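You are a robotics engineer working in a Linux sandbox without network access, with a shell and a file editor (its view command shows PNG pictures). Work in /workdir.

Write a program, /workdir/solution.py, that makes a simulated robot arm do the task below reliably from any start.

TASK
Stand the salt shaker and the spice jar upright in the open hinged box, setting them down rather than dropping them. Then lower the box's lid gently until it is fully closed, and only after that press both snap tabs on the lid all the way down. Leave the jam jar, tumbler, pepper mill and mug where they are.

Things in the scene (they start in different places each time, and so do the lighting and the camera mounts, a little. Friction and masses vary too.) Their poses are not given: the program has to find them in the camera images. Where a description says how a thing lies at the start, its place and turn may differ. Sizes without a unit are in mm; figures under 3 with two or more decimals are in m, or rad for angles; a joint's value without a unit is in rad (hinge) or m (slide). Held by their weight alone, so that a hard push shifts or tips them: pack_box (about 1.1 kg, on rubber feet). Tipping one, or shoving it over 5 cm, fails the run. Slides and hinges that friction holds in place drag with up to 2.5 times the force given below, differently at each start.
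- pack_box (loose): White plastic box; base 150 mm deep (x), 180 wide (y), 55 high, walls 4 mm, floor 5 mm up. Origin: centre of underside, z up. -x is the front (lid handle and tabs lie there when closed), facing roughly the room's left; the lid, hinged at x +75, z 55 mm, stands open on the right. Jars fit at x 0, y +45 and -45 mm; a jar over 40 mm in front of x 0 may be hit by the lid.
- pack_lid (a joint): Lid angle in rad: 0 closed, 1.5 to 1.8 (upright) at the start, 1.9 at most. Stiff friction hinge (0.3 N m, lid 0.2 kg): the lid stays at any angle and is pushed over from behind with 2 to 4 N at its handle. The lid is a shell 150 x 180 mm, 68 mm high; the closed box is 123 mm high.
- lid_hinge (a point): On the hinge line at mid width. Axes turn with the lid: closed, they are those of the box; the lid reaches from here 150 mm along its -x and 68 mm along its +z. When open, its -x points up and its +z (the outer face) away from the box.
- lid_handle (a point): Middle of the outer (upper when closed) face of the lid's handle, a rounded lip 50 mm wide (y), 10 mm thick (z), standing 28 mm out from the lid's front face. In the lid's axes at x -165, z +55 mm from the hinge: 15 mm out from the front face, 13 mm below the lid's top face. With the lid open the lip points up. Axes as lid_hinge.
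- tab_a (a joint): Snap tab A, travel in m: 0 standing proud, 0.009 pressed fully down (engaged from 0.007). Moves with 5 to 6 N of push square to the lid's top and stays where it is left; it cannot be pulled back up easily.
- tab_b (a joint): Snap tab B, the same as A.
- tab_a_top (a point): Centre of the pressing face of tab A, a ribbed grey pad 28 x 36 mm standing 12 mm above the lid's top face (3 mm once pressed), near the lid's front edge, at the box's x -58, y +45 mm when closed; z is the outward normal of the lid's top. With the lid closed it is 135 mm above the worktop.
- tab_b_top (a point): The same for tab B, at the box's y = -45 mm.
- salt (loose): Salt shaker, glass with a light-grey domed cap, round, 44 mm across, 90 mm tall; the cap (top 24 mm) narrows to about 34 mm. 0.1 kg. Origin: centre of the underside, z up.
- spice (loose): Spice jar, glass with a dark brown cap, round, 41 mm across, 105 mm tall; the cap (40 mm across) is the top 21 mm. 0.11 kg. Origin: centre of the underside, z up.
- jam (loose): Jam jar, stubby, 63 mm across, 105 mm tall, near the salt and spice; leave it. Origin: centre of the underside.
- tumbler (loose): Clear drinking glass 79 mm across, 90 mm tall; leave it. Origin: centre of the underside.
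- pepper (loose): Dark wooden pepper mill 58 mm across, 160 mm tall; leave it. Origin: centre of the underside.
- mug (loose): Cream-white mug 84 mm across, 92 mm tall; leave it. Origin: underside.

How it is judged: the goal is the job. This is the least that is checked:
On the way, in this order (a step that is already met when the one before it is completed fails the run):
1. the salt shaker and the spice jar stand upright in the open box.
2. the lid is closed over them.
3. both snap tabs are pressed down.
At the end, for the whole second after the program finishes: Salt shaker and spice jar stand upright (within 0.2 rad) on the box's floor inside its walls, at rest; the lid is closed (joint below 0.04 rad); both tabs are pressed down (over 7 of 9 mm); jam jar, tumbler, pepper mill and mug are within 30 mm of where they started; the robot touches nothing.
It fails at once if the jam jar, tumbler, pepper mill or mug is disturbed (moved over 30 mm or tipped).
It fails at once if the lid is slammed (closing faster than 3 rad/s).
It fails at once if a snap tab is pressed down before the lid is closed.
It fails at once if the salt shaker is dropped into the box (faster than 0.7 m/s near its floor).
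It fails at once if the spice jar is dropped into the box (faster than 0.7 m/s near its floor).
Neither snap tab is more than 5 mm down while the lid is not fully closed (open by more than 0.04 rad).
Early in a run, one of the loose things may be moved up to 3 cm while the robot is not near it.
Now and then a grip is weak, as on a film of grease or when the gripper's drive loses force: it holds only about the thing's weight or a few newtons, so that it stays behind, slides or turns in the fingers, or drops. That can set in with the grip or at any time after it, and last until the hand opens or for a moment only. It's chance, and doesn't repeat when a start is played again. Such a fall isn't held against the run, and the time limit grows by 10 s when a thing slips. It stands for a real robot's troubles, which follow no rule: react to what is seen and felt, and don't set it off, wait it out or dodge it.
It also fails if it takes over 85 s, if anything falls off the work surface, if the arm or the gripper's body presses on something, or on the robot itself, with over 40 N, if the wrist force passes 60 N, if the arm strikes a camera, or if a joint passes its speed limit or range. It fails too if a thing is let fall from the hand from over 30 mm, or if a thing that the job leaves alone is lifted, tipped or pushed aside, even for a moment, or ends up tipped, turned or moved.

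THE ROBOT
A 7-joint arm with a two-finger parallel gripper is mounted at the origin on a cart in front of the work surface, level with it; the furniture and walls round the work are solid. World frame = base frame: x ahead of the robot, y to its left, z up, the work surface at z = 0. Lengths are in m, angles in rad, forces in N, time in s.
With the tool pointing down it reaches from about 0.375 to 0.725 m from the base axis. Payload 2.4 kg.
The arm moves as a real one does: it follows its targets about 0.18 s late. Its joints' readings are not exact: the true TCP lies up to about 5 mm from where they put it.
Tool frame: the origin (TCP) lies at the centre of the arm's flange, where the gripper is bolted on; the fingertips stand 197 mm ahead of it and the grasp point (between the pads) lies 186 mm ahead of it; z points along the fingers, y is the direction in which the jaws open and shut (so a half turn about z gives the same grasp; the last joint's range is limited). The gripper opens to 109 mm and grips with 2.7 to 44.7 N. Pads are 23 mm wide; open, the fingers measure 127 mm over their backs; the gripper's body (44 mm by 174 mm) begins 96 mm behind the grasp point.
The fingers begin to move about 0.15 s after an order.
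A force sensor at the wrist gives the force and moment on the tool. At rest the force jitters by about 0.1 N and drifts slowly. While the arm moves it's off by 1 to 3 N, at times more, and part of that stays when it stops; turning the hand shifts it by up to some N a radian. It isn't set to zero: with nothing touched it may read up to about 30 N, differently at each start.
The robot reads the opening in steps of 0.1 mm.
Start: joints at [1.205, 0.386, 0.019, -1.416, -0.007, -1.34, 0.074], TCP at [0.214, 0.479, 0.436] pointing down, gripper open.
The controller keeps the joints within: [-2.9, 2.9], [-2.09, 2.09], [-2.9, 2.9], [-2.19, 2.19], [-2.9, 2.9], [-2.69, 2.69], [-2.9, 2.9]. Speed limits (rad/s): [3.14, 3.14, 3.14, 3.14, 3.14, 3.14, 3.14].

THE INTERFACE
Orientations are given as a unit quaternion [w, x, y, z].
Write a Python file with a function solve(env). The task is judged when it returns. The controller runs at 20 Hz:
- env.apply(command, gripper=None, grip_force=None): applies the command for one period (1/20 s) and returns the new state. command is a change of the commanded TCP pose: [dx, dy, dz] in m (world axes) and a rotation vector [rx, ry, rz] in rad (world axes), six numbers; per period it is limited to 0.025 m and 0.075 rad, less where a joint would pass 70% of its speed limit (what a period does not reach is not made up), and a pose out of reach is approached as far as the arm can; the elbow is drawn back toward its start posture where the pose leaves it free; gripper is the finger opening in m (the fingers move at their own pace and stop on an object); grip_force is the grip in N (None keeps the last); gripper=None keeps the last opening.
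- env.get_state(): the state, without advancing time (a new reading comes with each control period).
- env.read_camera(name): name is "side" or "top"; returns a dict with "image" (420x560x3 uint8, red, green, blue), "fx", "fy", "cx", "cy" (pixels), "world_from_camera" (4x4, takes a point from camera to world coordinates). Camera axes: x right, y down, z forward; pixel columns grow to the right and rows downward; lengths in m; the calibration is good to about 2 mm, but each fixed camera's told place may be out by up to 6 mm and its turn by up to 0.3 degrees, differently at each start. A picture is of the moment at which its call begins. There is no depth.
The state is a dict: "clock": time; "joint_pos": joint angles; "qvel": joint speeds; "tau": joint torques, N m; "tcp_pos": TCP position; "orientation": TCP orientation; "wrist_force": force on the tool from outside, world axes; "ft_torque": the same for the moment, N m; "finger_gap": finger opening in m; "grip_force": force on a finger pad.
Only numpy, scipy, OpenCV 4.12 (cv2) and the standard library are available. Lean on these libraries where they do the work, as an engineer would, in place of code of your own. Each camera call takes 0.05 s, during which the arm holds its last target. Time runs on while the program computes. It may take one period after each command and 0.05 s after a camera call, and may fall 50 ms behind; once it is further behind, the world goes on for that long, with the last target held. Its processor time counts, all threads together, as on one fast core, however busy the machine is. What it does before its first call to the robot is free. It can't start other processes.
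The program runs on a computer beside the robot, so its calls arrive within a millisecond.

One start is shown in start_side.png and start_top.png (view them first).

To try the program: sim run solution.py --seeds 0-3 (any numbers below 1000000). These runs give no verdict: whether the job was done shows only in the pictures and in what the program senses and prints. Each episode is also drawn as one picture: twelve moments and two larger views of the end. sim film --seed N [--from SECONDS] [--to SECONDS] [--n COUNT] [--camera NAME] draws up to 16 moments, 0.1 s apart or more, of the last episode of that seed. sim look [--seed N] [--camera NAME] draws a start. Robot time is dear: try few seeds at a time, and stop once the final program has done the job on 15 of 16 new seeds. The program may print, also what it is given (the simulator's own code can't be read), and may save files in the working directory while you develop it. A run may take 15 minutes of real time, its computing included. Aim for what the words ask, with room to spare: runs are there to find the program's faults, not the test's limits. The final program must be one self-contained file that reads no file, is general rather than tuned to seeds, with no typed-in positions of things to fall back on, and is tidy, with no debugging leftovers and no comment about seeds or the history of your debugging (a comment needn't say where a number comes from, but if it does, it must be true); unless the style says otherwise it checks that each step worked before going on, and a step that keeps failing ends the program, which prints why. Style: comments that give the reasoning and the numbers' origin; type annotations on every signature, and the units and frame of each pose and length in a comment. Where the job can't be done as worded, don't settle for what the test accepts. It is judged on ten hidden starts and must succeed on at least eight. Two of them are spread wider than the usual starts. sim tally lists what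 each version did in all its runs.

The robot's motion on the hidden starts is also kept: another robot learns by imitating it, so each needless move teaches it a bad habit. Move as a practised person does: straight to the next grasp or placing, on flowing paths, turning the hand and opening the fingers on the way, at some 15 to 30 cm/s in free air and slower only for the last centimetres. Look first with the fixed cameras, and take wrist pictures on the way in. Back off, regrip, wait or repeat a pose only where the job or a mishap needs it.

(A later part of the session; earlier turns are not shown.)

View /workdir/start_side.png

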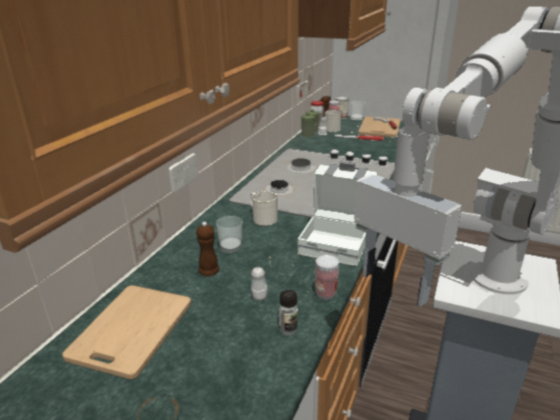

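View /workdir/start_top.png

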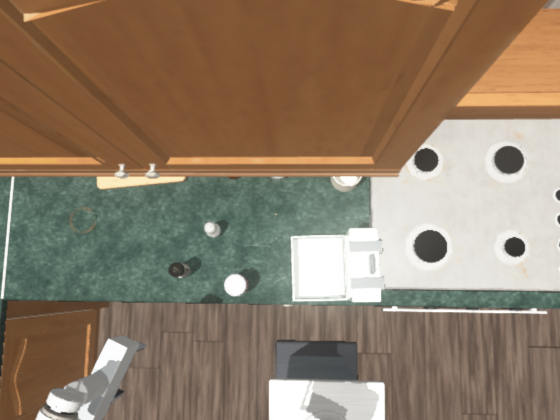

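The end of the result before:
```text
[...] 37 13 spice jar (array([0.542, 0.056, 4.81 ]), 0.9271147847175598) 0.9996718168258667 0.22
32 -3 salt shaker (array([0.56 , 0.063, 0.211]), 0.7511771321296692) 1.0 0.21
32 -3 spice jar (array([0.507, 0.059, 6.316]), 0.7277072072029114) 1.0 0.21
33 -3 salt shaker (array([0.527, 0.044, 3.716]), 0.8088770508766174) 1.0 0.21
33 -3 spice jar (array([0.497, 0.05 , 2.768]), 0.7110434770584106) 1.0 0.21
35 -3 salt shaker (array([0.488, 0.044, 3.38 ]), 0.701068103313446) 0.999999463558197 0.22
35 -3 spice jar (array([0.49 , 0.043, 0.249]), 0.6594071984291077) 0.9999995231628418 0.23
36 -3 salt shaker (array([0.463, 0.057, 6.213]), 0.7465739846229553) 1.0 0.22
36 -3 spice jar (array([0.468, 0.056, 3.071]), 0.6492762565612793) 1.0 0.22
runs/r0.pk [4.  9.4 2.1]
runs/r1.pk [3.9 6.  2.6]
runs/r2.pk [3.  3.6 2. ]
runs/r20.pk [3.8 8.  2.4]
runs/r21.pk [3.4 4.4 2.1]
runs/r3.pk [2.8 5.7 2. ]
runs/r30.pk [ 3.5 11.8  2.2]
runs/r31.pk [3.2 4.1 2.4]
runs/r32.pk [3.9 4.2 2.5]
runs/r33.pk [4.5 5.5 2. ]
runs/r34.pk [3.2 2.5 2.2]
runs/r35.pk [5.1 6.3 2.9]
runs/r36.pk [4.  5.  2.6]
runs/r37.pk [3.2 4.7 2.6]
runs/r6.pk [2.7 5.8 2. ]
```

```bash
cd /workdir; cat motion.py | sed -n '/^class Outcome/,$p'; cat task.py
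```

```bash
cd /workdir; cat vision.py
```

```text
class Outcome(Enum):
    """How a path ended."""

    ARRIVED = auto()
    CONTACT = auto()
    INTERRUPTED = auto()


@dataclass
class Leg:
    """One straight piece of a path."""

    pose: Array  # hand pose at its end
    speed: float = FAST  # m/s
    blend: float = 0.0  # m before and after its end over which the corner is rounded
    opening: float | None = None  # m, ordered as it begins
    contact: float | None = None  # N of wrist force that end the path on this leg


def hand_pose(xy: Array, z: float, yaw: float, pitch: float = 0.0) -> Array:
    """Hand pose from world xy and z (m) and the two angles (rad)."""
    return np.array([xy[0], xy[1], z, yaw, pitch])


def raised(pose: Array, height: float) -> Array:
    """The hand pose moved up by height (m)."""
    return pose + np.array([0.0, 0.0, height, 0.0, 0.0])


def hand_turn(poses: Array) -> Rotation:
    """World orientation of the tool for one hand pose or for rows of them."""
    yaw, pitch = poses[..., 3], poses[..., 4]
    return Rotation.from_euler("ZXY", np.stack([yaw + np.pi / 2, np.full_like(yaw, np.pi), pitch], -1))


def hand_room(poses: Array, opening: float, obstacles: Array) -> Array:
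    """For each row of hand poses, the least gap (m) between the hand, opened so far (m), and the
    obstacles (see Scene.obstacles). They stand on the worktop, so the way down is clear as well."""
    finger = (opening + FINGER_THICKNESS) / 2
    spheres = np.vstack([  # tool x, y, z from the grasp point, and radius, m
        grid([-0.0065, 0.0065], [-finger, finger], [0.005, -0.02, -0.045, -0.07], [0.006]),
        grid([0.0], np.linspace(-0.066, 0.066, 5), [-0.118, -0.158], [0.028]),
        [[0.0, 0.0, -0.22, 0.035], [0.0, 0.0, -WRIST_REACH, 0.11]]])
    centres = poses[:, None, :3] + spheres[:, :3] @ hand_turn(poses).as_matrix().transpose(0, 2, 1)
    room = np.full(len(poses), 0.05)  # more than this is plenty, so only nearer obstacles are tried
    for centre, radius in zip(centres.transpose(1, 0, 2), spheres[:, 3]):
        near = obstacles[obstacles[:, 3] > centre[:, 2].min() - radius - 0.05]
        level = np.maximum(cdist(centre[:, :2], near[:, :2]) - near[:, 2], 0.0)
        gaps = np.hypot(level, np.maximum(centre[:, 2:] - near[:, 3], 0.0)) - radius
        room = np.minimum(room, gaps.min(axis=1, initial=np.inf))
    return room


def reachable(poses: Array) -> Array:
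    """For each row of hand poses, whether the wrist is within reach and short of the cabinet."""
    wrist = poses[:, :3] - hand_turn(poses).apply([0.0, 0.0, WRIST_REACH])
    radius = np.linalg.norm(wrist[:, :2], axis=1)
    return (radius > 0.39) & (radius < 0.70) & ((wrist[:, 0] < WRIST_MAX_X) | (poses[:, 4] == 0.0))


def flange_pose(pose: Array) -> tuple[Array, Rotation]:
    """TCP position (world, m) and orientation for a hand pose, leaning back from the cabinet."""
    turn = hand_turn(pose)
    excess = pose[0] - WRIST_REACH * turn.apply([0.0, 0.0, 1.0])[0] - WRIST_MAX_X
    lean = max(excess, 0.0) / WRIST_REACH * np.interp(pose[2], WRIST_UNDER_CABINET, [0.0, 1.0])
    turn = Rotation.from_rotvec([0.0, -lean, 0.0]) * turn
    return pose[:3] - turn.apply([0.0, 0.0, GRASP_REACH]), turn


def timed_path(start: Array, legs: Sequence[Leg], start_speed: float) -> list[tuple[Array, Leg]]:
    """A hand pose and its leg for each period: corners rounded, speed and acceleration limited."""
    corners = np.array([start] + [leg.pose for leg in legs]) * POSE_WEIGHTS
    lengths = np.maximum(np.linalg.norm(np.diff(corners, axis=0), axis=1), 1e-9)
    ways = np.diff(corners, axis=0) / lengths[:, None]
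    points, limits, ends = [corners[:1]], [[legs[0].speed]], []
    for i, leg in enumerate(legs):
        cut = min(leg.blend, lengths[i], 0.5 * lengths[i + 1]) if i + 1 < len(legs) else 0.0
        here = points[-1][-1]
        cut = min(cut, float(np.linalg.norm(corners[i + 1] - here)))
        entry = corners[i + 1] - cut * ways[i]
        count = int(np.linalg.norm(entry - here) / 0.001)
        if count:
            points.append(np.linspace(here, entry, count + 1)[1:])
            limits.append(np.full(count, leg.speed))
        if cut > 0.001:  # a quadratic Bezier curve round the corner
            u = np.linspace(0, 1, int(cut / 0.0005) + 1)[1:, None]
            points.append(corners[i + 1] - (1 - u) ** 2 * cut * ways[i] + u ** 2 * cut * ways[i + 1])
            limits.append(leg.speed + (legs[i + 1].speed - leg.speed) * u[:, 0])
        ends.append(sum(map(len, points)) - 1)
    points, speed = np.vstack(points), np.concatenate(limits)
    if len(points) < 3:
        return [(legs[-1].pose, legs[-1])]
    steps = np.linalg.norm(np.diff(points, axis=0), axis=1)
    bend = np.linalg.norm(np.diff(np.diff(points, axis=0) / steps[:, None], axis=0), axis=1) / steps[1:]
    speed[1:-1] = np.minimum(speed[1:-1], np.sqrt(1.5 * ACCELERATION / np.maximum(bend, 1e-6)))
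    speed[0], speed[-1] = start_speed, 0.0
    # v^2 may change by at most 2 a s: a running minimum from each end.
    budget = 2 * ACCELERATION * np.append(0.0, np.cumsum(steps))
    squared = np.minimum.accumulate(speed ** 2 - budget) + budget
    squared = np.minimum.accumulate((squared + budget)[::-1])[::-1] - budget
    speed = np.sqrt(np.maximum(squared, 0.0))
    times = np.append(0.0, np.cumsum(2 * steps / (speed[1:] + speed[:-1])))
    ticks = np.arange(1, np.ceil(times[-1] / PERIOD) + 1) * PERIOD
    poses = np.stack([np.interp(ticks, times, axis) for axis in points.T], axis=1) / POSE_WEIGHTS
    return [(pose, legs[i]) for pose, i in zip(poses, np.searchsorted(times[ends[:-1]], ticks))]


class Arm:
    """Sends hand poses to the robot and keeps its latest readings."""

    def __init__(self, env: Any) -> None:
        self.env = env
        self.state = env.get_state()
        self.position = self.state["tcp_pos"].copy()  # commanded TCP, world, m
        self.turn = Rotation.from_quat(self.state["orientation"], scalar_first=True)
        jaws = self.turn.apply([0.0, 1.0, 0.0])
        self.pose = np.append(self.grasp_point, [np.arctan2(jaws[1], jaws[0]), 0.0])  # commanded
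        self.speed = 0.0  # m/s along the commanded path
        self.opening: float | None = None  # m, commanded
        self.grip = GRIP  # N, commanded
        self.history = [self.state]  # one state per period
        self.zero = self.state["wrist_force"]  # world, N; the sensor drifts, so it is zeroed before each contact

    @property
    def grasp_point(self) -> Array:
        """Measured grasp point, world, m."""
        turn = Rotation.from_quat(self.state["orientation"], scalar_first=True)
        return self.state["tcp_pos"] + turn.apply([0.0, 0.0, GRASP_REACH])

    @property
    def push(self) -> Array:
        """Force on the tool (world, N) that has arisen since the watch for a contact began."""
        return self.state["wrist_force"] - self.zero

    def step(self, pose: Array) -> None:
        """Command a hand pose for one period, as far as the controller's limits allow."""
        position, turn = flange_pose(pose)
        shift, spin = position - self.position, (turn * self.turn.inv()).as_rotvec()
        share = 1.0 / max(1.0, np.linalg.norm(shift) / 0.0245, np.linalg.norm(spin) / 0.073)
        self.state = self.env.apply(np.append(shift, spin) * share, self.opening, self.grip)
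        self.position = self.position + shift * share
        self.turn = Rotation.from_rotvec(spin * share) * self.turn
        self.speed = float(np.linalg.norm((pose - self.pose) * POSE_WEIGHTS)) / PERIOD
        self.pose = pose
        self.history.append(self.state)

    def follow(self, legs: Sequence[Leg], until: Callable[[], bool] = lambda: False) -> Outcome:
        """Run along the legs, to their end, to a contact, or until until() says so."""
        path = timed_path(self.pose, legs, self.speed)
        if legs[-1].contact is not None:
            path += path[-1:] * 3  # the arm is 0.18 s late, and so is the contact
        limit = None
        for pose, leg in path:
            if leg.opening is not None:
                self.opening = leg.opening
            if leg.contact != limit:
                limit = leg.contact
                self.zero = np.median([state["wrist_force"] for state in self.history[-8:]], axis=0)
            self.step(pose)
            if limit is not None and np.linalg.norm(self.push) > limit:
                return Outcome.CONTACT
            if until():
                return Outcome.INTERRUPTED
        self.speed = 0.0
        return Outcome.ARRIVED

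    def run_ahead(self, legs: Sequence[Leg]) -> None:
        """Send two periods' travel at once, so that the arm flows on through a camera call."""
        pose, _ = timed_path(self.pose, legs, self.speed)[:2][-1]
        self.step(pose)
        self.speed /= 2

    def hold(self, seconds: float, until: Callable[[], bool] = lambda: False) -> bool:
        """Keep the commanded pose for so long. True if until() came first."""
        for _ in range(round(seconds / PERIOD)):
            self.step(self.pose)
            if until():
                return True
        return False

    def ease_off(self) -> None:
        """Stop going up or down: the command, which runs ahead of the arm, comes back to its height."""
        self.step(raised(self.pose, self.grasp_point[2] - self.pose[2]))
        self.speed = 0.0

    def distance_to(self, pose: Array) -> float:
        """Level distance (m) from the commanded grasp point to a hand pose."""
        return float(np.linalg.norm(self.pose[:2] - pose[:2]))


# ----------------------------------------------------------------------------------------------
# The job
# ----------------------------------------------------------------------------------------------

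ATTEMPTS = 6  # at each jar
APPROACH_OPENING = 0.074  # m: 15 mm to spare on each side of a jar
OVER_JARS = 0.160  # grasp point z (m) at which the fingertips clear the jars by 40 mm
OVER_FALLEN = 0.190  # the same for a jar held at any slant, which reaches 67 mm from the grasp point
CARRY_CLEARANCE = 0.040  # m under a carried jar: it can slide nearly so far before the jaws show it
# Box frame, m. The jaws lie along the box's y, where the gripper's body clears the open lid; this
# spacing shares the room evenly between the outer finger and the wall and the inner one and a jar.
SLOT_X, SLOT_Y = -0.005, 0.037
BUMP = 8.0  # N: an unplanned contact, well above the 3 N that the sensor is off by in motion


class Mishap(Exception):
    """A try at a jar went wrong in a way that another try may put right."""


class Job:
    """Packs the two jars, closes the lid and presses its tabs."""

    def __init__(self, env: Any) -> None:
        self.arm = Arm(env)
        self.lookout = self.arm.pose.copy()  # at its start the arm hides none of the worktop
        self.scene = Scene(env)

    def run(self) -> None:
        """Do the whole job."""
        standing = self.scene.standing
        # The jar nearer to the box comes first: with the hand at the box, the wrist would hide it.
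        jars = sorted((SALT, SPICE), key=lambda jar: -self.scene.to_box(standing[jar])[0])
        outer = max(jars, key=lambda jar: standing[jar][0])
        slots = {jar: np.array([SLOT_X, SLOT_Y if jar is outer else -SLOT_Y]) for jar in jars}
        for jar in jars:
            self.pack(jar, slots[jar])
        self.go_behind_lid()
        lid_top = self.close_lid()
        for y in (-TAB_Y, TAB_Y):
            self.press_tab(y, lid_top)
        self.arm.follow([Leg(raised(self.arm.pose, 0.06))])
        self.arm.hold(0.2)

    def box_pose(self, point: Array | Sequence[float]) -> Array:
        """Hand pose with the grasp point at a box-frame point (m) and the jaws along the box's y."""
        x, y, z = box_to_world(self.scene.box, np.asarray(point))
        return np.array([x, y, z, self.scene.box[2] + np.pi / 2, 0.0])

    def way_up(self, height: float = OVER_JARS) -> list[Leg]:
        """The leg that takes the fingers straight up to world z height (m), if they are below it."""
        rise = height - self.arm.pose[2]
        return [Leg(raised(self.arm.pose, rise), 0.22, 0.035)] if rise > 0.005 else []

    def approach(self, plan: Callable[[], list[Leg]], height: float, looks: Sequence[float],
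                 until: Callable[[], bool] = lambda: False) -> Outcome:
        """Rise to world z height (m) and follow plan(). At each of the level distances `looks` (m)
        from its end, take a picture without stopping and plan afresh."""
        arm, legs = self.arm, plan()
        for distance in looks:
            if arm.distance_to(legs[-1].pose) > distance:
                outcome = arm.follow(self.way_up(height) + legs, lambda: until() or (
                    arm.distance_to(legs[-1].pose) < distance and arm.pose[2] > height - 0.003))
                if outcome is not Outcome.INTERRUPTED or until():
                    return outcome
                arm.run_ahead(legs)
                self.scene.update()
                legs = plan()
        return arm.follow(self.way_up(height) + legs, until)

    # ---- jars

    def pack(self, jar: Jar, slot: Array) -> None:
        """Stand the jar at slot (box-frame xy, m), going on from wherever a mishap leaves it."""
        scene = self.scene
        for _ in range(ATTEMPTS):
            try:
                if jar in scene.fallen:
                    self.right(jar)
                    self.find_again(jar, slot)
                else:
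                    self.pick(jar)
                    self.carry(jar, slot)
            except Mishap as mishap:
                print(f"The {jar.name} {mishap}.")
                self.find_again(jar, slot)
            if jar in scene.packed:
                return
        raise Failure(f"the {jar.name} could not be put into the box in {ATTEMPTS} tries")

    def base_height(self, xy: Array) -> float:
        """World z (m) of what a jar at world xy (m) stands on."""
        return BOX_FLOOR if np.all(np.abs(self.scene.to_box(xy)) < BOX_HALF) else 0.0

    def grasp_pose(self, jar: Jar) -> Array:
        """Hand pose on the jar, turned from the yaw it is set down with only as its neighbours demand."""
        xy = self.scene.standing[jar]
        turns = np.arange(-16, 13) / 10  # rad; the last joint's range ends soon after the upper end
        yaws = self.scene.box[2] + np.pi / 2 + turns
        poses = grid([xy[0]], [xy[1]], [self.base_height(xy) + jar.grip_height], yaws, [0.0])
        room = hand_room(poses, APPROACH_OPENING, self.scene.obstacles(but=jar))
        return poses[np.argmax(room.clip(max=0.020) - 0.003 * np.abs(turns))]

    def way_in(self, goal: Array, height: float = OVER_JARS) -> list[Leg]:
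        """Legs that bring the open fingers over hand pose goal at world z height (m) and down to it."""
        return [Leg(raised(goal, height - goal[2]), FAST, 0.035, APPROACH_OPENING),
                Leg(raised(goal, 0.015), 0.16, contact=BUMP), Leg(goal, NEAR, contact=BUMP)]

    def pick(self, jar: Jar) -> None:
        """Bring the open fingers round the standing jar, unless they are there already, and grip it."""
        arm = self.arm
        if arm.distance_to(self.scene.standing[jar]) > 0.005 or arm.pose[2] > jar.height:
            # One look while the jar is in full view, and a last one before the descent begins.
            outcome = self.approach(lambda: self.way_in(self.grasp_pose(jar)), OVER_JARS, (0.17, 0.07))
            if outcome is Outcome.CONTACT:
                raise Mishap("was not where the fingers came down")
        if abs(self.grip() - jar.grip_width) > 0.004:
            raise Mishap("was not gripped squarely")

    def grip(self) -> float:
        """Close the jaws and return their gap (m); a grip that does not build up is taken again."""
        arm = self.arm
        for _ in range(ATTEMPTS):
            arm.opening, arm.grip = 0.0, GRIP
            arm.hold(PERIOD)
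            self.scene.update()  # while the fingers close
            if arm.hold(0.9, lambda: arm.state["grip_force"] > 0.7 * GRIP) or self.lost():
                return arm.state["finger_gap"]
            print("The grip is weak; gripping again.")
            self.release()
        raise Failure("the gripper gives no force")

    def lost(self) -> bool:
        """Whether the closed jaws hold nothing."""
        return self.arm.state["finger_gap"] < 0.020

    def release(self) -> None:
        """Open the jaws just enough to clear a jar (6 mm a side), as room in the box is tight."""
        arm = self.arm
        arm.opening = max(arm.opening or 0.0, 0.056)
        arm.ease_off()
        self.scene.update()  # while the fingers open
        if not arm.hold(1.5, lambda: arm.state["finger_gap"] > 0.049):
            raise Failure("the fingers do not open")

    def carry(self, jar: Jar, slot: Array) -> None:
        """Lift the gripped jar, take it to slot (box-frame xy, m) and set it down by feel. A jar that
        slides as it is lifted is put back instead, to be gripped afresh."""
        arm, scene = self.arm, self.scene
        source, width = arm.pose.copy(), arm.state["finger_gap"]
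        held_at = arm.grasp_point[2] - self.base_height(source[:2])  # the arm's height error included
        del scene.standing[jar]
        # As low as the things along the way allow, so that a fall is short.
        things = scene.obstacles(but=jar)
        way = np.linspace(source[:2], scene.from_box(slot), 30)
        passed = cdist(way, things[:, :2]).min(axis=0) < things[:, 2] + 0.048
        height = held_at + things[passed, 3].max(initial=WALL_TOP) + CARRY_CLEARANCE

        def slipping() -> bool:
            # Both jars narrow toward the top, so the jaws close on a sliding one. The pad's force
            # dips for one reading as a jar leaves the worktop; two in a row are a weak grip.
            weak = all(state["grip_force"] < 0.3 * GRIP for state in arm.history[-2:])
            return weak or abs(arm.state["finger_gap"] - width) > 0.0008

        def goal(above: float = 0.0) -> Array:
            return self.box_pose(np.append(slot, held_at + BOX_FLOOR + above))

        def over(level: float) -> Leg:
            return Leg(hand_pose(goal(), level, goal()[3]), FAST, 0.045, contact=BUMP)

        outcome = self.approach(lambda: [
            over(height), Leg(goal(0.035), 0.18, contact=BUMP), Leg(goal(0.008), 0.09, contact=BUMP),
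            Leg(goal(-0.010), CREEP, contact=3.5)], height, (0.14,), slipping)
        if outcome is Outcome.INTERRUPTED:
            print(f"The {jar.name} slides in the fingers.")
            arm.grip = FIRM_GRIP
            if arm.distance_to(source) < 0.01 and arm.grasp_point[2] < source[2] + 0.04:
                arm.ease_off()
                self.set_down(source, 0.055)
                scene.standing[jar] = source[:2]
                return
            onward = [over(height + 0.015)] if arm.distance_to(goal()) > 0.03 else []
            self.set_down(goal(), 0.055, self.way_up(height + 0.015) * len(onward) + onward)
        else:
            self.let_go(goal())
        print('set', outcome, arm.state['clock'], width, arm.grasp_point - goal()[:3])
        scene.packed[jar] = slot

    def set_down(self, goal: Array, early: float, before: Sequence[Leg] = ()) -> None:
        """After the legs `before`, lower the held jar to hand pose goal, where it may touch up to
        `early` (m) too soon, and let go."""
        above = raised(goal, early if before else np.clip(self.arm.pose[2] - goal[2], 0.0, early))
        self.arm.follow([*before, Leg(above, 0.18, contact=BUMP),
                         Leg(raised(goal, -0.012), 0.04, contact=4.0)], self.lost)
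        self.let_go(goal)

    def let_go(self, goal: Array) -> None:
        """Release a jar that has been lowered toward hand pose goal, if it has got there."""
        arm = self.arm
        if self.lost():
            raise Mishap("slipped out of the fingers")
        # Resting on the wall or on another jar, it would stand 50 mm or more too high.
        if arm.distance_to(goal) > 0.01 or arm.grasp_point[2] > goal[2] + 0.046:
            raise Failure("the jar in the hand met something on its way")
        self.release()

    # ---- recovery

    def find_again(self, jar: Jar, slot: Array) -> None:
        """Get the arm out of the picture and find the jar that belongs at slot (box-frame xy, m)."""
        arm, scene = self.arm, self.scene
        if arm.speed > 0.0 and arm.pose[2] < OVER_JARS:
            arm.ease_off()
        if not self.lost():
            self.release()
        arm.follow(self.way_up(OVER_FALLEN) + [Leg(self.lookout, opening=APPROACH_OPENING)])
        arm.hold(0.3)
        scene.locate(jar)
        if jar in scene.packed:  # it may stay where it fell if it leaves room for the lid and the other jar
            x, y = scene.packed[jar]
            crowding = len(scene.packed) == 1 and np.hypot(x - slot[0], y + slot[1]) < 0.064
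            if x < -0.030 or crowding:
                scene.standing[jar] = scene.from_box(scene.packed.pop(jar))

    def right(self, jar: Jar) -> None:
        """Stand a fallen jar up on the worktop: grip it with the hand leaning toward its cap, and
        lean the hand as far the other way. Where that grip is barred, lay the jar down better first."""
        arm, scene = self.arm, self.scene
        middle, way = scene.fallen.pop(jar)
        things = scene.obstacles(but=jar)
        z = jar.radius + 0.005  # keeps the leaning fingertips' corners 10 mm off the worktop

        def rating(poses: Array) -> Array:
            return np.where(reachable(poses), hand_room(poses, APPROACH_OPENING, things), -1.0)

        spots = PLAN[::5, ::5][scene.open_worktop(0.07)[::5, ::5]]
        spots = spots[(spots[:, 0] < WRIST_MAX_X) & (spots[:, 1] > scene.box[1])]
        spots = spots[(cdist(spots, things[:, :2]) - things[:, 2]).min(axis=1) > 0.07]
        # With its jaws at the yaw a quarter turn left of the cap's way, a positive pitch leans the
        # hand toward the cap. Half a turn of yaw with the pitch reversed is the same grip.
        flipped = not -2.0 <= (way + np.pi / 2 + np.pi) % (2 * np.pi) - np.pi < np.pi - 2.0
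        yaw = (way + np.pi / 2 + 2.0) % np.pi - 2.0  # within the last joint's range
        lean = -np.pi / 4 if flipped else np.pi / 4
        along = jar.grip_height + 0.003 - jar.height / 2  # above its centre of mass, it hangs upright
        start = hand_pose(middle + along * heading(way), z, yaw, lean)
        places = grid(np.arange(len(spots)), np.arange(-3.0, 0.9, 0.3))
        spots, yaws = spots[places[:, 0].astype(int)], places[:, 1]
        if rating(start[None])[0] > 0.004:
            ends = np.column_stack([at_height(spots, jar.grip_height + 0.003), yaws, np.full(len(yaws), -lean)])
            room = rating(ends)
        else:
            start = hand_pose(middle, z, yaw)
            ends = np.column_stack([at_height(spots, z), yaws, np.zeros(len(yaws))])
            room = np.minimum(rating(ends), rating(ends + [0.0, 0.0, 0.0, 0.0, lean]) - 0.01)
        if rating(start[None])[0] < 0.0 or room.max(initial=0.0) < 0.005:
            raise Failure(f"there is no room to pick up the fallen {jar.name}")
        effort = np.linalg.norm((ends - start) * POSE_WEIGHTS, axis=1)
        end = ends[np.argmax(room.clip(max=0.03) - 0.03 * effort)]
        print('right',middle,way,start,end)

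        if arm.follow(self.way_in(start, OVER_FALLEN)) is Outcome.CONTACT or self.grip() < 0.03:
            raise Mishap("could not be picked up where it lay")
        arm.grip = FIRM_GRIP
        self.set_down(end, 0.015, self.way_up(OVER_FALLEN) + [Leg(raised(end, OVER_FALLEN - end[2]), 0.2, 0.03)])

    # ---- lid

    def push_pose(self, angle: float, back_off: float = 0.0) -> Array:
        """Hand pose with the shut fingertips on the handle, or back_off (m) behind it, for a lid angle (rad).

        The box slides at 5.5 N or so (measured) and the hinge may take 0.75 N m, so the push needs
        the handle's full leverage. While the lid is steep, the fingertips' front edge bears 10 mm
        below the handle's tip; later their flat end rides on the tip, clear of the lid's edge.
        """
        flat = np.interp(angle, [0.6, 1.05], [1.0, 0.0])
        on_handle = np.array([-HANDLE_TIP + 0.010 * (1 - flat), 0.0, HANDLE_FACE + back_off])
        return self.box_pose(lid_to_box(angle, on_handle) + [PAD_HALF_WIDTH - 0.006 * flat, 0.0, TIP])

    def go_behind_lid(self) -> None:
        """Shut the fingers and take them over the lid, to just above where the push begins."""
        behind = self.push_pose(self.scene.lid_angle, 0.024)
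        over = WALL_TOP + HANDLE_TIP + 0.022 + TIP  # the fingertips clear the handle by 22 mm
        legs = [Leg(self.box_pose([0.035, 0.0, over]), FAST, 0.04, opening=0.0),
                Leg(hand_pose(behind, over, behind[3]), FAST, 0.025), Leg(behind, 0.15)]
        self.arm.follow(self.way_up() + legs, lambda: self.arm.distance_to(behind) < 0.002)
        view = self.scene.look()
        print('inbox', [(j.name[:4], (1e3*(self.scene.to_box(f[0])-xy)).round(), round(f[1],2)) for j, xy in self.scene.packed.items() for f in [fit_jar_in_box(view, j, self.scene.from_box(xy), 0.024)]])

    def close_lid(self) -> float:
        """Push the lid shut along its arc. Returns its top's world z (m) as felt."""
        arm, start = self.arm, self.scene.lid_angle
        shut = self.push_pose(0.0)
        legs = [Leg(self.push_pose(start, 0.024), 0.15, 0.010)]
        # 0.18 m/s turns the lid at 1 rad/s. It is met at about half of that and lands at 0.15 rad/s.
        for angle in np.linspace(start, 0.05, 24):
            speed = 0.10 if angle == start else np.interp(angle, [0.05, 0.35], [0.05, 0.18])
            legs.append(Leg(self.push_pose(angle), speed, 0.005, contact=22.0))
        # The hinge's drag is steady, so a further 5 N is the lid's stop; more could rock the box.
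        legs += [Leg(shut, CREEP, contact=22.0), Leg(raised(shut, -0.016), CREEP, contact=5.0)]
        outcome = arm.follow(legs)
        top = arm.grasp_point[2] - TIP + LID_HEIGHT - HANDLE_FACE
        arm.ease_off()
        error = top - (WALL_TOP + LID_HEIGHT)
        print('lid', outcome, arm.state['clock'], arm.grasp_point - shut[:3])
        if outcome is not Outcome.CONTACT or abs(error) > 0.008:  # the arm's own error is up to 5 mm
            self.arm.follow([Leg(raised(arm.pose, 0.05), NEAR)])
            raise Failure(f"the lid did not close: the push ended {1000 * error:+.0f} mm from its shut height")
        return float(top)

    def press_tab(self, y: float, lid_top: float) -> None:
        """Press the tab at box y (m) home; lid_top is the closed lid's world z (m) as felt."""
        arm = self.arm
        proud = self.box_pose([TAB_X, y, lid_top + TAB_PROUD + TIP])
        hop = proud[2] + 0.016
        felt_at: list[float] = []  # hand heights (world z, m) while the tab pushes back

        def home() -> bool:  # a tab drags with at most 15 N, so 18 N near the bottom is its stop
            if arm.push[2] > 3.5 and arm.distance_to(proud) < 0.001 and arm.pose[2] < proud[2] + 0.002:
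                felt_at.append(arm.grasp_point[2])
            return bool(felt_at) and arm.push[2] > 18.0 and felt_at[0] - felt_at[-1] > 0.007

        outcome = arm.follow([Leg(hand_pose(arm.pose, hop, proud[3]), 0.18, 0.012),
                              Leg(hand_pose(proud, hop, proud[3]), 0.18, 0.012),
                              Leg(raised(proud, 0.002), 0.08, contact=32.0),
                              Leg(raised(proud, -0.024), CREEP, contact=32.0)], home)
        arm.ease_off()
        print('tab', arm.state['clock'], felt_at[0]-proud[2], felt_at[0]-felt_at[-1], arm.push)
        if outcome is not Outcome.INTERRUPTED:
            arm.follow([Leg(raised(arm.pose, 0.05), NEAR)])
            raise Failure(f"the tab at y = {1000 * y:+.0f} mm was not felt to go all the way down")


def solve(env: Any) -> None:
    """Entry point: do the job, or say why it could not be done."""
    try:
        Job(env).run()
        print("Done: both jars packed, lid closed, both tabs pressed.")
    except Failure as failure:
        print(f"Stopped: {failure}.")
```

```text
from __future__ import annotations

from dataclasses import dataclass
from enum import Enum, auto
from typing import Any, Callable, Sequence

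import cv2
import numpy as np
from scipy.spatial.distance import cdist
from scipy.spatial.transform import Rotation

cv2.setNumThreads(1)  # processor time is charged for all threads together
Array = np.ndarray


class Failure(Exception):
    """A step has failed for good; the message says why."""


# ----------------------------------------------------------------------------------------------
# Dimensions (m), from the task description unless a comment says otherwise
# ----------------------------------------------------------------------------------------------

GRASP_REACH = 0.186  # flange to grasp point, along tool z
WRIST_LENGTH = 0.14  # flange back to the wrist's axis, measured in the pictures
TIP = 0.011  # grasp point to fingertips, along tool z
FINGER_THICKNESS = 0.009  # along tool y: (127 - 109) / 2 mm
PAD_HALF_WIDTH = 0.0115  # along tool x
BODY_HALF = np.array([0.022, 0.087])  # gripper body, along tool x and y
BODY_Z = (0.008, 0.090)  # its two faces, tool z; the first was fitted to pictures of the gripper

BOX_HALF = np.array([0.075, 0.090])  # along box x and y
WALL_TOP, BOX_FLOOR = 0.055, 0.005  # box z
LID_DEPTH, LID_HEIGHT = 0.150, 0.068  # along lid -x and +z
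HANDLE_TIP, HANDLE_FACE = 0.178, 0.055  # along lid -x; its outer face along lid z
TAB_X, TAB_Y = -0.058, 0.045  # box frame, lid closed
TAB_PROUD, TAB_PRESSED = 0.012, 0.003  # above the lid's top face
PEPPER_RADIUS, PEPPER_HEIGHT = 0.029, 0.160
CLUTTER_HEIGHT = 0.092  # the mug; the tumbler is lower


@dataclass(frozen=True)
class Jar:
    """A kind of jar. Lengths in m; heights are above its underside."""

    name: str
    radius: float
    height: float
    cap_radius: float
    dark_cap: bool
    grip_height: float
    grip_width: float  # the jaws' opening on it at that height, as measured


# Jars are held a little above mid height: they hang upright, and can slide far before they fall.
SALT = Jar("salt shaker", 0.022, 0.090, 0.016, False, 0.050, 0.0367)
SPICE = Jar("spice jar", 0.0205, 0.105, 0.020, True, 0.060, 0.0405)
JAM = Jar("jam jar", 0.0315, 0.105, 0.031, False, 0.0, 0.0)


def heading(angle: float | Array) -> Array:
    """Unit vectors (..., 2) in the xy plane at the given angles (rad) from x."""
    return np.stack([np.cos(angle), np.sin(angle)], axis=-1)


def at_height(xy: Array, z: float | Array) -> Array:
    """Points (..., 3) made of xy (..., 2) and the height z (m, same frame)."""
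    return np.concatenate([xy, np.broadcast_to(z, xy.shape[:-1])[..., None]], axis=-1)


def grid(*axes: Sequence[float] | Array) -> Array:
    """Every combination of the axes' values, one to a row."""
    return np.stack(np.meshgrid(*axes, indexing="ij"), axis=-1).reshape(-1, len(axes))


def box_to_world(box: Array, points: Array) -> Array:
    """World points (m) for box-frame points (m). box is (..., 3): world x, y (m) and yaw (rad)."""
    yaw = box[..., 2]
    xy = box[..., :2] + points[..., :1] * heading(yaw) + points[..., 1:2] * heading(yaw + np.pi / 2)
    return at_height(xy, points[..., 2])


def lid_to_box(angle: float | Array, points: Array) -> Array:
    """Box-frame points (m) for lid-frame points (m) with the lid open by angle (rad)."""
    x, y, z = np.moveaxis(points, -1, 0)
    c, s = np.cos(angle), np.sin(angle)
    return np.stack(np.broadcast_arrays(BOX_HALF[0] + c * x + s * z, y, WALL_TOP - s * x + c * z), -1)


# ----------------------------------------------------------------------------------------------
# Seeing
# ----------------------------------------------------------------------------------------------

CELL = 0.004  # m, spacing of the plan views that are searched
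PLAN_X = np.arange(0.30, 0.80, CELL)  # world, m: the arm's reach and a margin
PLAN_Y = np.arange(-0.60, 0.75, CELL)
PLAN = grid(PLAN_X, PLAN_Y).reshape(len(PLAN_X), len(PLAN_Y), 2)
IN_BOX_SEEN = 0.6


class View:
    """One camera picture, sampled at world points."""

    def __init__(self, shot: dict[str, Any]) -> None:
        self.focal = np.array([shot["fx"], shot["fy"]])
        self.centre = np.array([shot["cx"], shot["cy"]])
        self.axes = shot["world_from_camera"][:3, :3]
        self.origin = shot["world_from_camera"][:3, 3].copy()  # world, m
        image = shot["image"].astype(np.float32)
        self.grey = cv2.cvtColor(image, cv2.COLOR_RGB2GRAY)
        red, green, _ = cv2.split(cv2.GaussianBlur(image, (0, 0), 0.6))
        # The worktop is green and nothing on it is. A colour ratio tells them apart in shadow too.
        self.greenness = (green - red) / (green + red + 8.0)
        typical = np.median(self.greenness[self.greenness > 0.06])
        self.bare = np.clip(2.5 * self.greenness / typical - 0.5, 0.0, 1.0)  # 1: worktop
        self.solid = 1.0 - self.bare  # 1: something else
        self.worktop_grey = float(np.median(self.grey[self.bare > 0.9]))

    def project(self, points: Array) -> Array:
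        """Pixels (..., 2) of world points (..., 3) in m."""
        local = (points - self.origin) @ self.axes
        return local[..., :2] / local[..., 2:] * self.focal + self.centre

    def sample(self, layer: Array, points: Array) -> Array:
        """Values of an image layer at world points (rows, columns, 3) in m."""
        pixels = self.project(points).astype(np.float32)
        return cv2.remap(layer, pixels, None, cv2.INTER_LINEAR, borderMode=cv2.BORDER_REPLICATE)

    def hide_arm(self, state: dict[str, Any]) -> None:
        """Mark the arm as neither worktop nor thing, so that no part of it is taken for a jar."""
        tcp = state["tcp_pos"]
        turn = Rotation.from_quat(state["orientation"], scalar_first=True)
        body = tcp + turn.apply(grid(*np.outer(BODY_HALF + 0.005, [-1, 1]), BODY_Z))
        wrist = tcp - turn.apply([0.0, 0.0, WRIST_LENGTH])
        outward = heading(np.arctan2(wrist[1], wrist[0]))
        left = np.array([-outward[1], outward[0], 0.0])
        arm = np.zeros(self.grey.shape, np.uint8)
        cv2.fillConvexPoly(arm, cv2.convexHull(self.project(body).round().astype(np.int32)), 1)
        # Hand's neck, wrist motor and forearm as thick lines; sizes (m) read off the pictures.
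        for start, end, width in ((tcp, wrist, 0.065), (wrist, wrist + 0.08 * left, 0.075),
                                  (wrist + 0.02 * left, wrist + np.append(-0.35 * outward, 0.20), 0.090)):
            line = self.project(np.array([start, end])).round().astype(np.int32)
            cv2.polylines(arm, [line], False, 1, round(width * self.focal[0] / (self.origin[2] - end[2])))
        self.bare[arm > 0] = self.solid[arm > 0] = 0.0


def search(score: Callable[[Array], Array], guess: Array, span: Sequence[float],
           counts: Sequence[int]) -> tuple[Array, float]:
    """Best parameters within guess +- span and their score, on a grid refined twice."""
    span = np.array(span)
    for _ in range(3):
        trials = guess + span * grid(*(np.linspace(-1, 1, n) for n in counts))
        scores = score(trials)
        guess = trials[np.argmax(scores)]
        span, counts = span * 2.5 / (np.array(counts) - 1), [7] * len(counts)
    return guess, float(scores.max())


def camera_offset(view: View, state: dict[str, Any]) -> tuple[Array, float]:
    """Where the top camera shows the gripper less where the joints put it (world xy, m), and the
    fit's strength. Taking it off the camera's place cancels both the camera's and the arm's error."""
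    axes = Rotation.from_quat(state["orientation"], scalar_first=True).as_matrix()
    eye = (view.origin - state["tcp_pos"]) @ axes
    points, normals = [], []
    for across in (0, 1):
        for side in (-1, 1):
            normal = side * np.eye(3)[across]
            along = np.linspace(-0.85, 0.85, 12)[:, None] * np.eye(3)[1 - across] * BODY_HALF[1 - across]
            # The top face's edges always show; the bottom edge shows on a side facing the camera.
            for z in BODY_Z if eye @ normal > BODY_HALF[across] else BODY_Z[:1]:
                points.append(along + normal * BODY_HALF[across] + [0.0, 0.0, z])
                normals.append(np.tile(normal, (len(along), 1)))
    points = np.vstack(points) @ axes.T + state["tcp_pos"]
    step = 0.0015 * np.vstack(normals) @ axes.T

    def score(offsets: Array) -> Array:
        edge = points + at_height(offsets, 0.0)[:, None]
        contrast = view.sample(view.grey, edge - step) - view.sample(view.grey, edge + step)
        return np.sqrt(np.abs(contrast)).mean(axis=1)  # the root keeps one bright edge from ruling

    return search(score, np.zeros(2), (0.018, 0.018), (19, 19))


def fit_jar(view: View, jar: Jar, guess: Array, span: float) -> tuple[Array, float]:
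    """World xy (m) of an upright jar within span (m) of guess, and the share of its outline seen."""
    out = heading(np.linspace(0, 2 * np.pi, 32, endpoint=False))
    # Seen from above, the outline is the cap's on the side away from the camera, else the foot's.
    far = out @ (guess - view.origin[:2]) > 0
    lean = np.abs(out @ (guess - view.origin[:2])) / view.origin[2]
    cap = far & (jar.cap_radius + lean * jar.height / 2 > jar.radius)
    radius = np.where(cap, jar.cap_radius, jar.radius)[:, None] - 0.001
    height = np.where(cap, jar.height - 0.006, np.where(far, jar.height / 2, 0.008))

    def score(centres: Array) -> Array:
        inside = view.sample(view.solid, at_height(centres[:, None] + out * (radius - 0.0035), height))
        outside = view.sample(view.bare, at_height(centres[:, None] + out * (radius + 0.0035), height))
        return (inside * outside).mean(axis=1)

    return search(score, guess, (span, span), (21, 21))


def cap_matches(view: View, jar: Jar, xy: Array) -> bool:
    """Whether the thing at world xy (m) has this jar's cap: near black, or lighter than the worktop."""
    patch = at_height(xy + grid(*[np.linspace(-0.008, 0.008, 5)] * 2), jar.height)[None]
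    shade = np.median(view.sample(view.grey, patch)) / view.worktop_grey
    neutral = np.median(view.sample(view.greenness, patch)) > -0.2  # the pepper mill is far redder
    return bool(neutral and (shade < 0.95) == jar.dark_cap)


def find_jar(view: View, jar: Jar) -> Array | None:
    """World xy (m) of the jar if it stands upright on the worktop."""
    plan = 1.0 - view.sample(view.bare, at_height(PLAN, jar.height / 2))
    distance = np.hypot(*np.mgrid[-12:13, -12:13]) * CELL
    disc = distance < jar.radius
    ring = (distance > jar.radius + 0.006) & (distance < jar.radius + 0.014)
    response = cv2.filter2D(plan, -1, disc / disc.sum() - ring / ring.sum())
    peaks = (response == cv2.dilate(response, np.ones((9, 9)))) & (response > 0.5)
    fits = [fit_jar(view, jar, xy, 0.010) for xy in PLAN[peaks]]
    fits = [(xy, seen) for xy, seen in fits if seen > 0.7 and cap_matches(view, jar, xy)]
    return max(fits, key=lambda fit: fit[1])[0] if fits else None


def find_fallen_jar(view: View, jar: Jar, open_worktop: Array) -> tuple[Array, float] | None:
    """Middle (world xy, m) and foot-to-cap direction (rad) of the jar if it lies on the cells of
    PLAN that open_worktop marks."""
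    mask = (view.sample(view.solid, at_height(PLAN, jar.radius)) > 0.5) & open_worktop
    mask = cv2.morphologyEx(mask.astype(np.uint8), cv2.MORPH_OPEN, np.ones((3, 3)))
    count, labels = cv2.connectedComponents(mask)
    for label in range(1, count):
        cells = PLAN[labels == label]
        along = np.linalg.eigh(np.cov(cells.T))[1][:, 1]
        axes = np.array([along, [-along[1], along[0]]])
        local = cells @ axes.T
        length, width = np.ptp(local, axis=0)
        if abs(length - jar.height) > 0.018 or abs(width - 2 * jar.radius) > 0.012:
            continue
        middle = (local.min(axis=0) + local.max(axis=0)) / 2 @ axes
        # The spice jar's cap is its darker end, the salt shaker's its narrower one.
        ends = [(cells - middle) @ along * side > length / 2 - 0.020 for side in (1, -1)]
        grey = view.sample(view.grey, at_height(cells, jar.radius)[None])[0]
        first, second = (np.median(grey[end]) if jar.dark_cap else end.sum() for end in ends)
        along = along if first < second else -along
        return middle, float(np.arctan2(along[1], along[0]))
    return None


def darker_inside(view: View, inside: Array, outside: Array) -> Array:
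    """For rows of paired world points (m) along an outline, the share that is darker inside. Both
    jars are darker than the box, in sun or shade; a step of 6 % counts almost in full."""
    dark, light = view.sample(view.grey, inside), view.sample(view.grey, outside)
    return np.tanh((light - dark) / (0.06 * light + 1.0)).mean(axis=1)


def fit_jar_in_box(view: View, jar: Jar, guess: Array, span: float) -> tuple[Array, float]:
    """World xy (m) of a jar upright in the box within span (m) of guess, and the share of its outline seen."""
    out = heading(np.linspace(0, 2 * np.pi, 32, endpoint=False))
    height = jar.height if jar.dark_cap else jar.height / 2

    def score(centres: Array) -> Array:
        return darker_inside(view, *(at_height(centres[:, None] + out * (jar.radius + step), height)
                                     for step in (-0.005, 0.003)))

    return search(score, guess, (span, span), (int(span / 0.0015) + 1,) * 2)


def fit_fallen_in_box(view: View, jar: Jar, box: Array) -> tuple[Array, float]:
    """Middle (world x, y in m) and foot-to-cap direction (rad) of a jar lying in the box, and the
    share of its outline seen."""
    def outline(step: float) -> Array:  # along and across the jar, m
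        along = np.linspace(-0.4, 0.4, 9) * jar.height
        half = np.interp(along, [-0.01, 0.025], [jar.radius, jar.cap_radius]) + step
        ends = grid([-jar.height / 2 - step, jar.height / 2 + step], [-0.008, 0.0, 0.008])
        return at_height(np.vstack([np.column_stack([along, half]), np.column_stack([along, -half]), ends]),
                         BOX_FLOOR + jar.radius)

    def score(lies: Array) -> Array:
        share = darker_inside(view, *(box_to_world(lies[:, None], outline(step)) for step in (-0.005, 0.003)))
        cap = box_to_world(lies[:, None], np.array([[jar.height / 2 - 0.01, 0.0, BOX_FLOOR + jar.radius]]))
        return share - 0.1 * jar.dark_cap * view.sample(view.grey, cap)[:, 0] / 255  # tells the ends apart

    places = box_to_world(box, grid(np.arange(-0.050, 0.051, 0.004), np.arange(-0.064, 0.065, 0.004), [0.0]))
    lies = [at_height(places[:, :2], way) for way in np.arange(0, 2 * np.pi, 0.13)]
    best = np.vstack(lies)[np.argmax(np.concatenate([score(batch) for batch in lies]))]
    return search(score, best, (0.004, 0.004, 0.13), (5, 5, 5))


def fit_box(view: View, guess: Array, span: float, turn: float) -> tuple[Array, float]:
    """Box pose (world x, y in m, yaw in rad) within span (m) and turn (rad) of guess, and the fit's
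    strength, about 0.55 in full view. Only white against green counts, so the arm cannot pull the fit."""
    front = grid([-BOX_HALF[0]], np.linspace(-0.085, 0.085, 16), [WALL_TOP])
    sides = grid(np.linspace(-0.070, 0.060, 12), [-BOX_HALF[1], BOX_HALF[1]], [WALL_TOP])
    rim = np.vstack([front, sides])
    out = np.vstack([np.tile([-1.0, 0.0, 0.0], (len(front), 1)), np.sign(sides) * [0.0, 1.0, 0.0]])
    # The blur spreads each edge over the 6 mm between the coarse trials.
    white = cv2.GaussianBlur(np.clip(view.grey / view.worktop_grey - 1.0, 0.0, 1.2), (0, 0), 1.3)

    def evidence(boxes: Array) -> Array:
        edge = box_to_world(boxes[:, None], rim)
        step = box_to_world(boxes[:, None] * [0.0, 0.0, 1.0], out)
        contrast = view.sample(white, edge - 0.003 * step) - view.sample(white, edge + 0.003 * step)
        beside = view.sample(view.bare, edge + 0.012 * step)
        return np.clip(contrast, 0.0, None) * beside

    count = int(2 * span / 0.006) + 1
    box, _ = search(lambda boxes: evidence(boxes).mean(axis=1), guess, (span, span, turn), (count, count, 7))
    # The front fixes one direction and the sides the other, so both must be in view.
    return box, float(min(part.mean() for part in np.split(evidence(box[None])[0], [len(front)])))


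def find_box(view: View) -> tuple[Array, float]:
    """Box pose (world x, y in m, yaw in rad) and its fit: a light tray with worktop on three sides."""
    points = at_height(PLAN, WALL_TOP)
    solid = view.sample(view.solid, points)
    light = solid * (view.sample(view.grey, points) > 1.3 * view.worktop_grey)
    cells = np.moveaxis(np.mgrid[-36:37, -36:37], 0, -1) * CELL
    best = (-np.inf, np.zeros(3))
    for yaw in -np.pi / 2 + np.linspace(-0.7, 0.7, 15):  # its front faces roughly left
        x, y = cells @ heading(yaw), np.abs(cells @ heading(yaw + np.pi / 2))
        tray = (np.abs(x) < BOX_HALF[0]) & (y < BOX_HALF[1])
        border = (x > -BOX_HALF[0] - 0.02) & (x < BOX_HALF[0]) & (y < BOX_HALF[1] + 0.02) & ~tray
        response = cv2.filter2D(light, -1, tray / tray.sum() - border / border.sum())
        cell = np.unravel_index(np.argmax(response), response.shape)
        if response[cell] > best[0]:
            best = (response[cell], np.append(PLAN[cell], yaw))
    return fit_box(view, best[1], 0.018, 0.12)


def find_lid_angle(view: View, box: Array) -> float:
    """Angle (rad) of the open lid, from its dark handle standing on its white front face."""
    angles = np.arange(1.40, 1.91, 0.01)[:, None]
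    across = np.linspace(-0.018, 0.018, 7)
    handle = grid([-HANDLE_TIP + 0.006], across, HANDLE_FACE - np.array([0.002, 0.005, 0.008]))
    before = grid([-LID_DEPTH], across, [0.008, 0.020, 0.032])
    corners = grid([-LID_DEPTH], [-0.076, 0.076], np.linspace(0.006, LID_HEIGHT - 0.006, 8))
    dark, *light = (view.sample(view.grey, box_to_world(box, lid_to_box(angles, part))).mean(axis=1)
                    for part in (handle, before, corners))
    return float(angles[np.argmax(light[0] + 2 * light[1] - dark), 0])


def find_pepper(view: View) -> Array | None:
    """World xy (m) of the pepper mill in the side view; the wall cabinet hides it from above."""
    brown = ((view.greenness < -0.08) & (view.grey < 1.5 * view.worktop_grey)).astype(np.float32)
    places = grid(np.arange(0.40, 0.85, 0.008), np.arange(-0.30, 0.60, 0.008))[:, None]
    core = grid([-0.012, 0.012], [0.0], np.linspace(0.0, PEPPER_HEIGHT - 0.02, 8))
    beside = np.vstack([grid([-0.042, 0.042], [0.0], [0.02, 0.08, 0.14]),
                        grid([0.0], [0.0], [-0.04, -0.03, PEPPER_HEIGHT + 0.01, PEPPER_HEIGHT + 0.02])])
    scores = (view.sample(brown, at_height(places, 0.0) + core).mean(axis=1)
              - view.sample(brown, at_height(places, 0.0) + beside).mean(axis=1))
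    return places[np.argmax(scores), 0] if scores.max() > 0.5 else None


class Scene:
    """Where things are, in the world frame as the arm's joints measure it."""

    def __init__(self, env: Any) -> None:
        self.env = env
        self.offset: Array | None = None  # the top camera's error, world xy, m
        view = self.look()
        self.pepper = find_pepper(View(env.read_camera("side")))  # world xy, m
        self.box, strength = find_box(view)  # world x, y (m) and yaw (rad)
        if strength < 0.15:
            raise Failure("the box is not to be seen")
        self.lid_angle = find_lid_angle(view, self.box)  # rad
        found = {jar: find_jar(view, jar) for jar in (SALT, SPICE, JAM)}
        self.standing = {jar: xy for jar, xy in found.items() if xy is not None}  # world xy, m
        self.fallen: dict[Jar, tuple[Array, float]] = {}  # middle (world xy, m), way of the cap (rad)
        self.packed: dict[Jar, Array] = {}  # box-frame xy, m
        for jar in (SALT, SPICE):
            if jar not in self.standing:
                raise Failure(f"the {jar.name} is not to be seen")
        # Whatever else covers the worktop (tumbler, mug, hob) matters only as something to keep off.
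        self.edge = PLAN_X[np.argmax((view.sample(view.bare, at_height(PLAN, 0.0)) > 0.5).mean(axis=1) > 0.3)]
        covered = (view.sample(view.solid, at_height(PLAN, 0.05)) > 0.9) & self.open_worktop(0.02)
        covered = cv2.morphologyEx(covered.astype(np.uint8), cv2.MORPH_OPEN, np.ones((3, 3)))
        self.clutter = PLAN[covered > cv2.erode(covered, np.ones((3, 3)))][::3]  # outlines, world xy, m

    def to_box(self, xy: Array) -> Array:
        """Box-frame xy (m) of world xy (..., 2) in m."""
        return (xy - self.box[:2]) @ heading(self.box[2] + np.array([0.0, np.pi / 2])).T

    def from_box(self, xy: Array) -> Array:
        """World xy (m) of box-frame xy (..., 2) in m."""
        return box_to_world(self.box, at_height(xy, 0.0))[..., :2]

    def open_worktop(self, margin: float) -> Array:
        """The cells of PLAN more than margin (m) from the worktop's edge, the box and the standing jars."""
        cells = np.linalg.norm(np.maximum(np.abs(self.to_box(PLAN)) - BOX_HALF, 0.0), axis=-1) > margin
        for jar, xy in self.standing.items():
            cells &= np.linalg.norm(PLAN - xy, axis=-1) > jar.radius + margin
        return cells & (PLAN[..., 0] > self.edge + margin)

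    def obstacles(self, but: Jar) -> Array:
        """All but one jar as upright cylinders, in rows of world x, y, radius and height (m)."""
        jars = {**self.standing, **{jar: self.from_box(xy) for jar, xy in self.packed.items()}}
        rows = [[*xy, jar.radius, jar.height] for jar, xy in jars.items() if jar is not but]
        if self.pepper is not None:  # the side view places it to about 15 mm
            rows.append([*self.pepper, PEPPER_RADIUS + 0.015, PEPPER_HEIGHT])
        x, y = (np.linspace(-half, half, 16) for half in BOX_HALF)
        walls = np.vstack([grid(x, y[[0, -1]]), grid(x[[0, -1]], y)])
        lid = grid(np.linspace(0.072, 0.170, 4), y)  # what it overhangs between 1.5 and 1.8 rad
        for xy, radius, height in ((self.from_box(walls), 0.002, WALL_TOP), (self.clutter, 0.0, CLUTTER_HEIGHT),
                                   (self.from_box(lid), 0.008, WALL_TOP + HANDLE_TIP)):
            rows += np.hstack([xy, np.tile([radius, height], (len(xy), 1))]).tolist()
        return np.array(rows)

    def look(self) -> View:
        """A top picture, corrected by where it shows the gripper."""
        state = self.env.get_state()
        view = View(self.env.read_camera("top"))
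        offset, strength = camera_offset(view, state)
        if self.offset is None:
            self.offset = offset
        elif strength > 4.6 and np.linalg.norm(offset - self.offset) < 0.008:
            # Over the white box the gripper's outline is lost, and the fit is weak or far off.
            self.offset = self.offset + 0.6 * (offset - self.offset)
        view.origin[:2] -= self.offset
        view.hide_arm(state)
        return view

    def update(self) -> View:
        """Follow the things that are in view: any of them may have been moved by up to 3 cm."""
        view = self.look()
        box, strength = fit_box(view, self.box, 0.036, 0.12)
        if strength > 0.25:
            self.box = box
        for jar, before in self.standing.items():
            xy, seen = fit_jar(view, jar, before, 0.036)
            # A half-hidden jar is fitted up to 6 mm off, so there only a clear move is believed.
            if seen > 0.8 or (seen > 0.45 and np.linalg.norm(xy - before) > 0.008):
                self.standing[jar] = xy
        return view

    def locate(self, jar: Jar) -> None:
        """Find a jar that has got away: lying on the worktop, standing on it, or standing in the box."""
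        for record in (self.standing, self.fallen, self.packed):
            record.pop(jar, None)
        view = self.update()
        if (lie := find_fallen_jar(view, jar, self.open_worktop(0.006))) is not None:
            self.fallen[jar] = lie
        elif (xy := find_jar(view, jar)) is not None:
            self.standing[jar] = xy
        else:
            guesses = self.from_box(grid([-0.035, 0.0, 0.035], [-0.051, -0.017, 0.017, 0.051]))
            fits = [fit_jar_in_box(view, jar, guess, 0.018) for guess in guesses]
            fits = [(xy, seen) for xy, seen in fits if seen > IN_BOX_SEEN and all(
                np.linalg.norm(self.to_box(xy) - other) > 0.03 for other in self.packed.values())]
            if not fits:
                raise Failure(f"the {jar.name} is neither on the worktop nor upright in the box")
            self.packed[jar] = self.to_box(max(fits, key=lambda fit: fit[1])[0])
```

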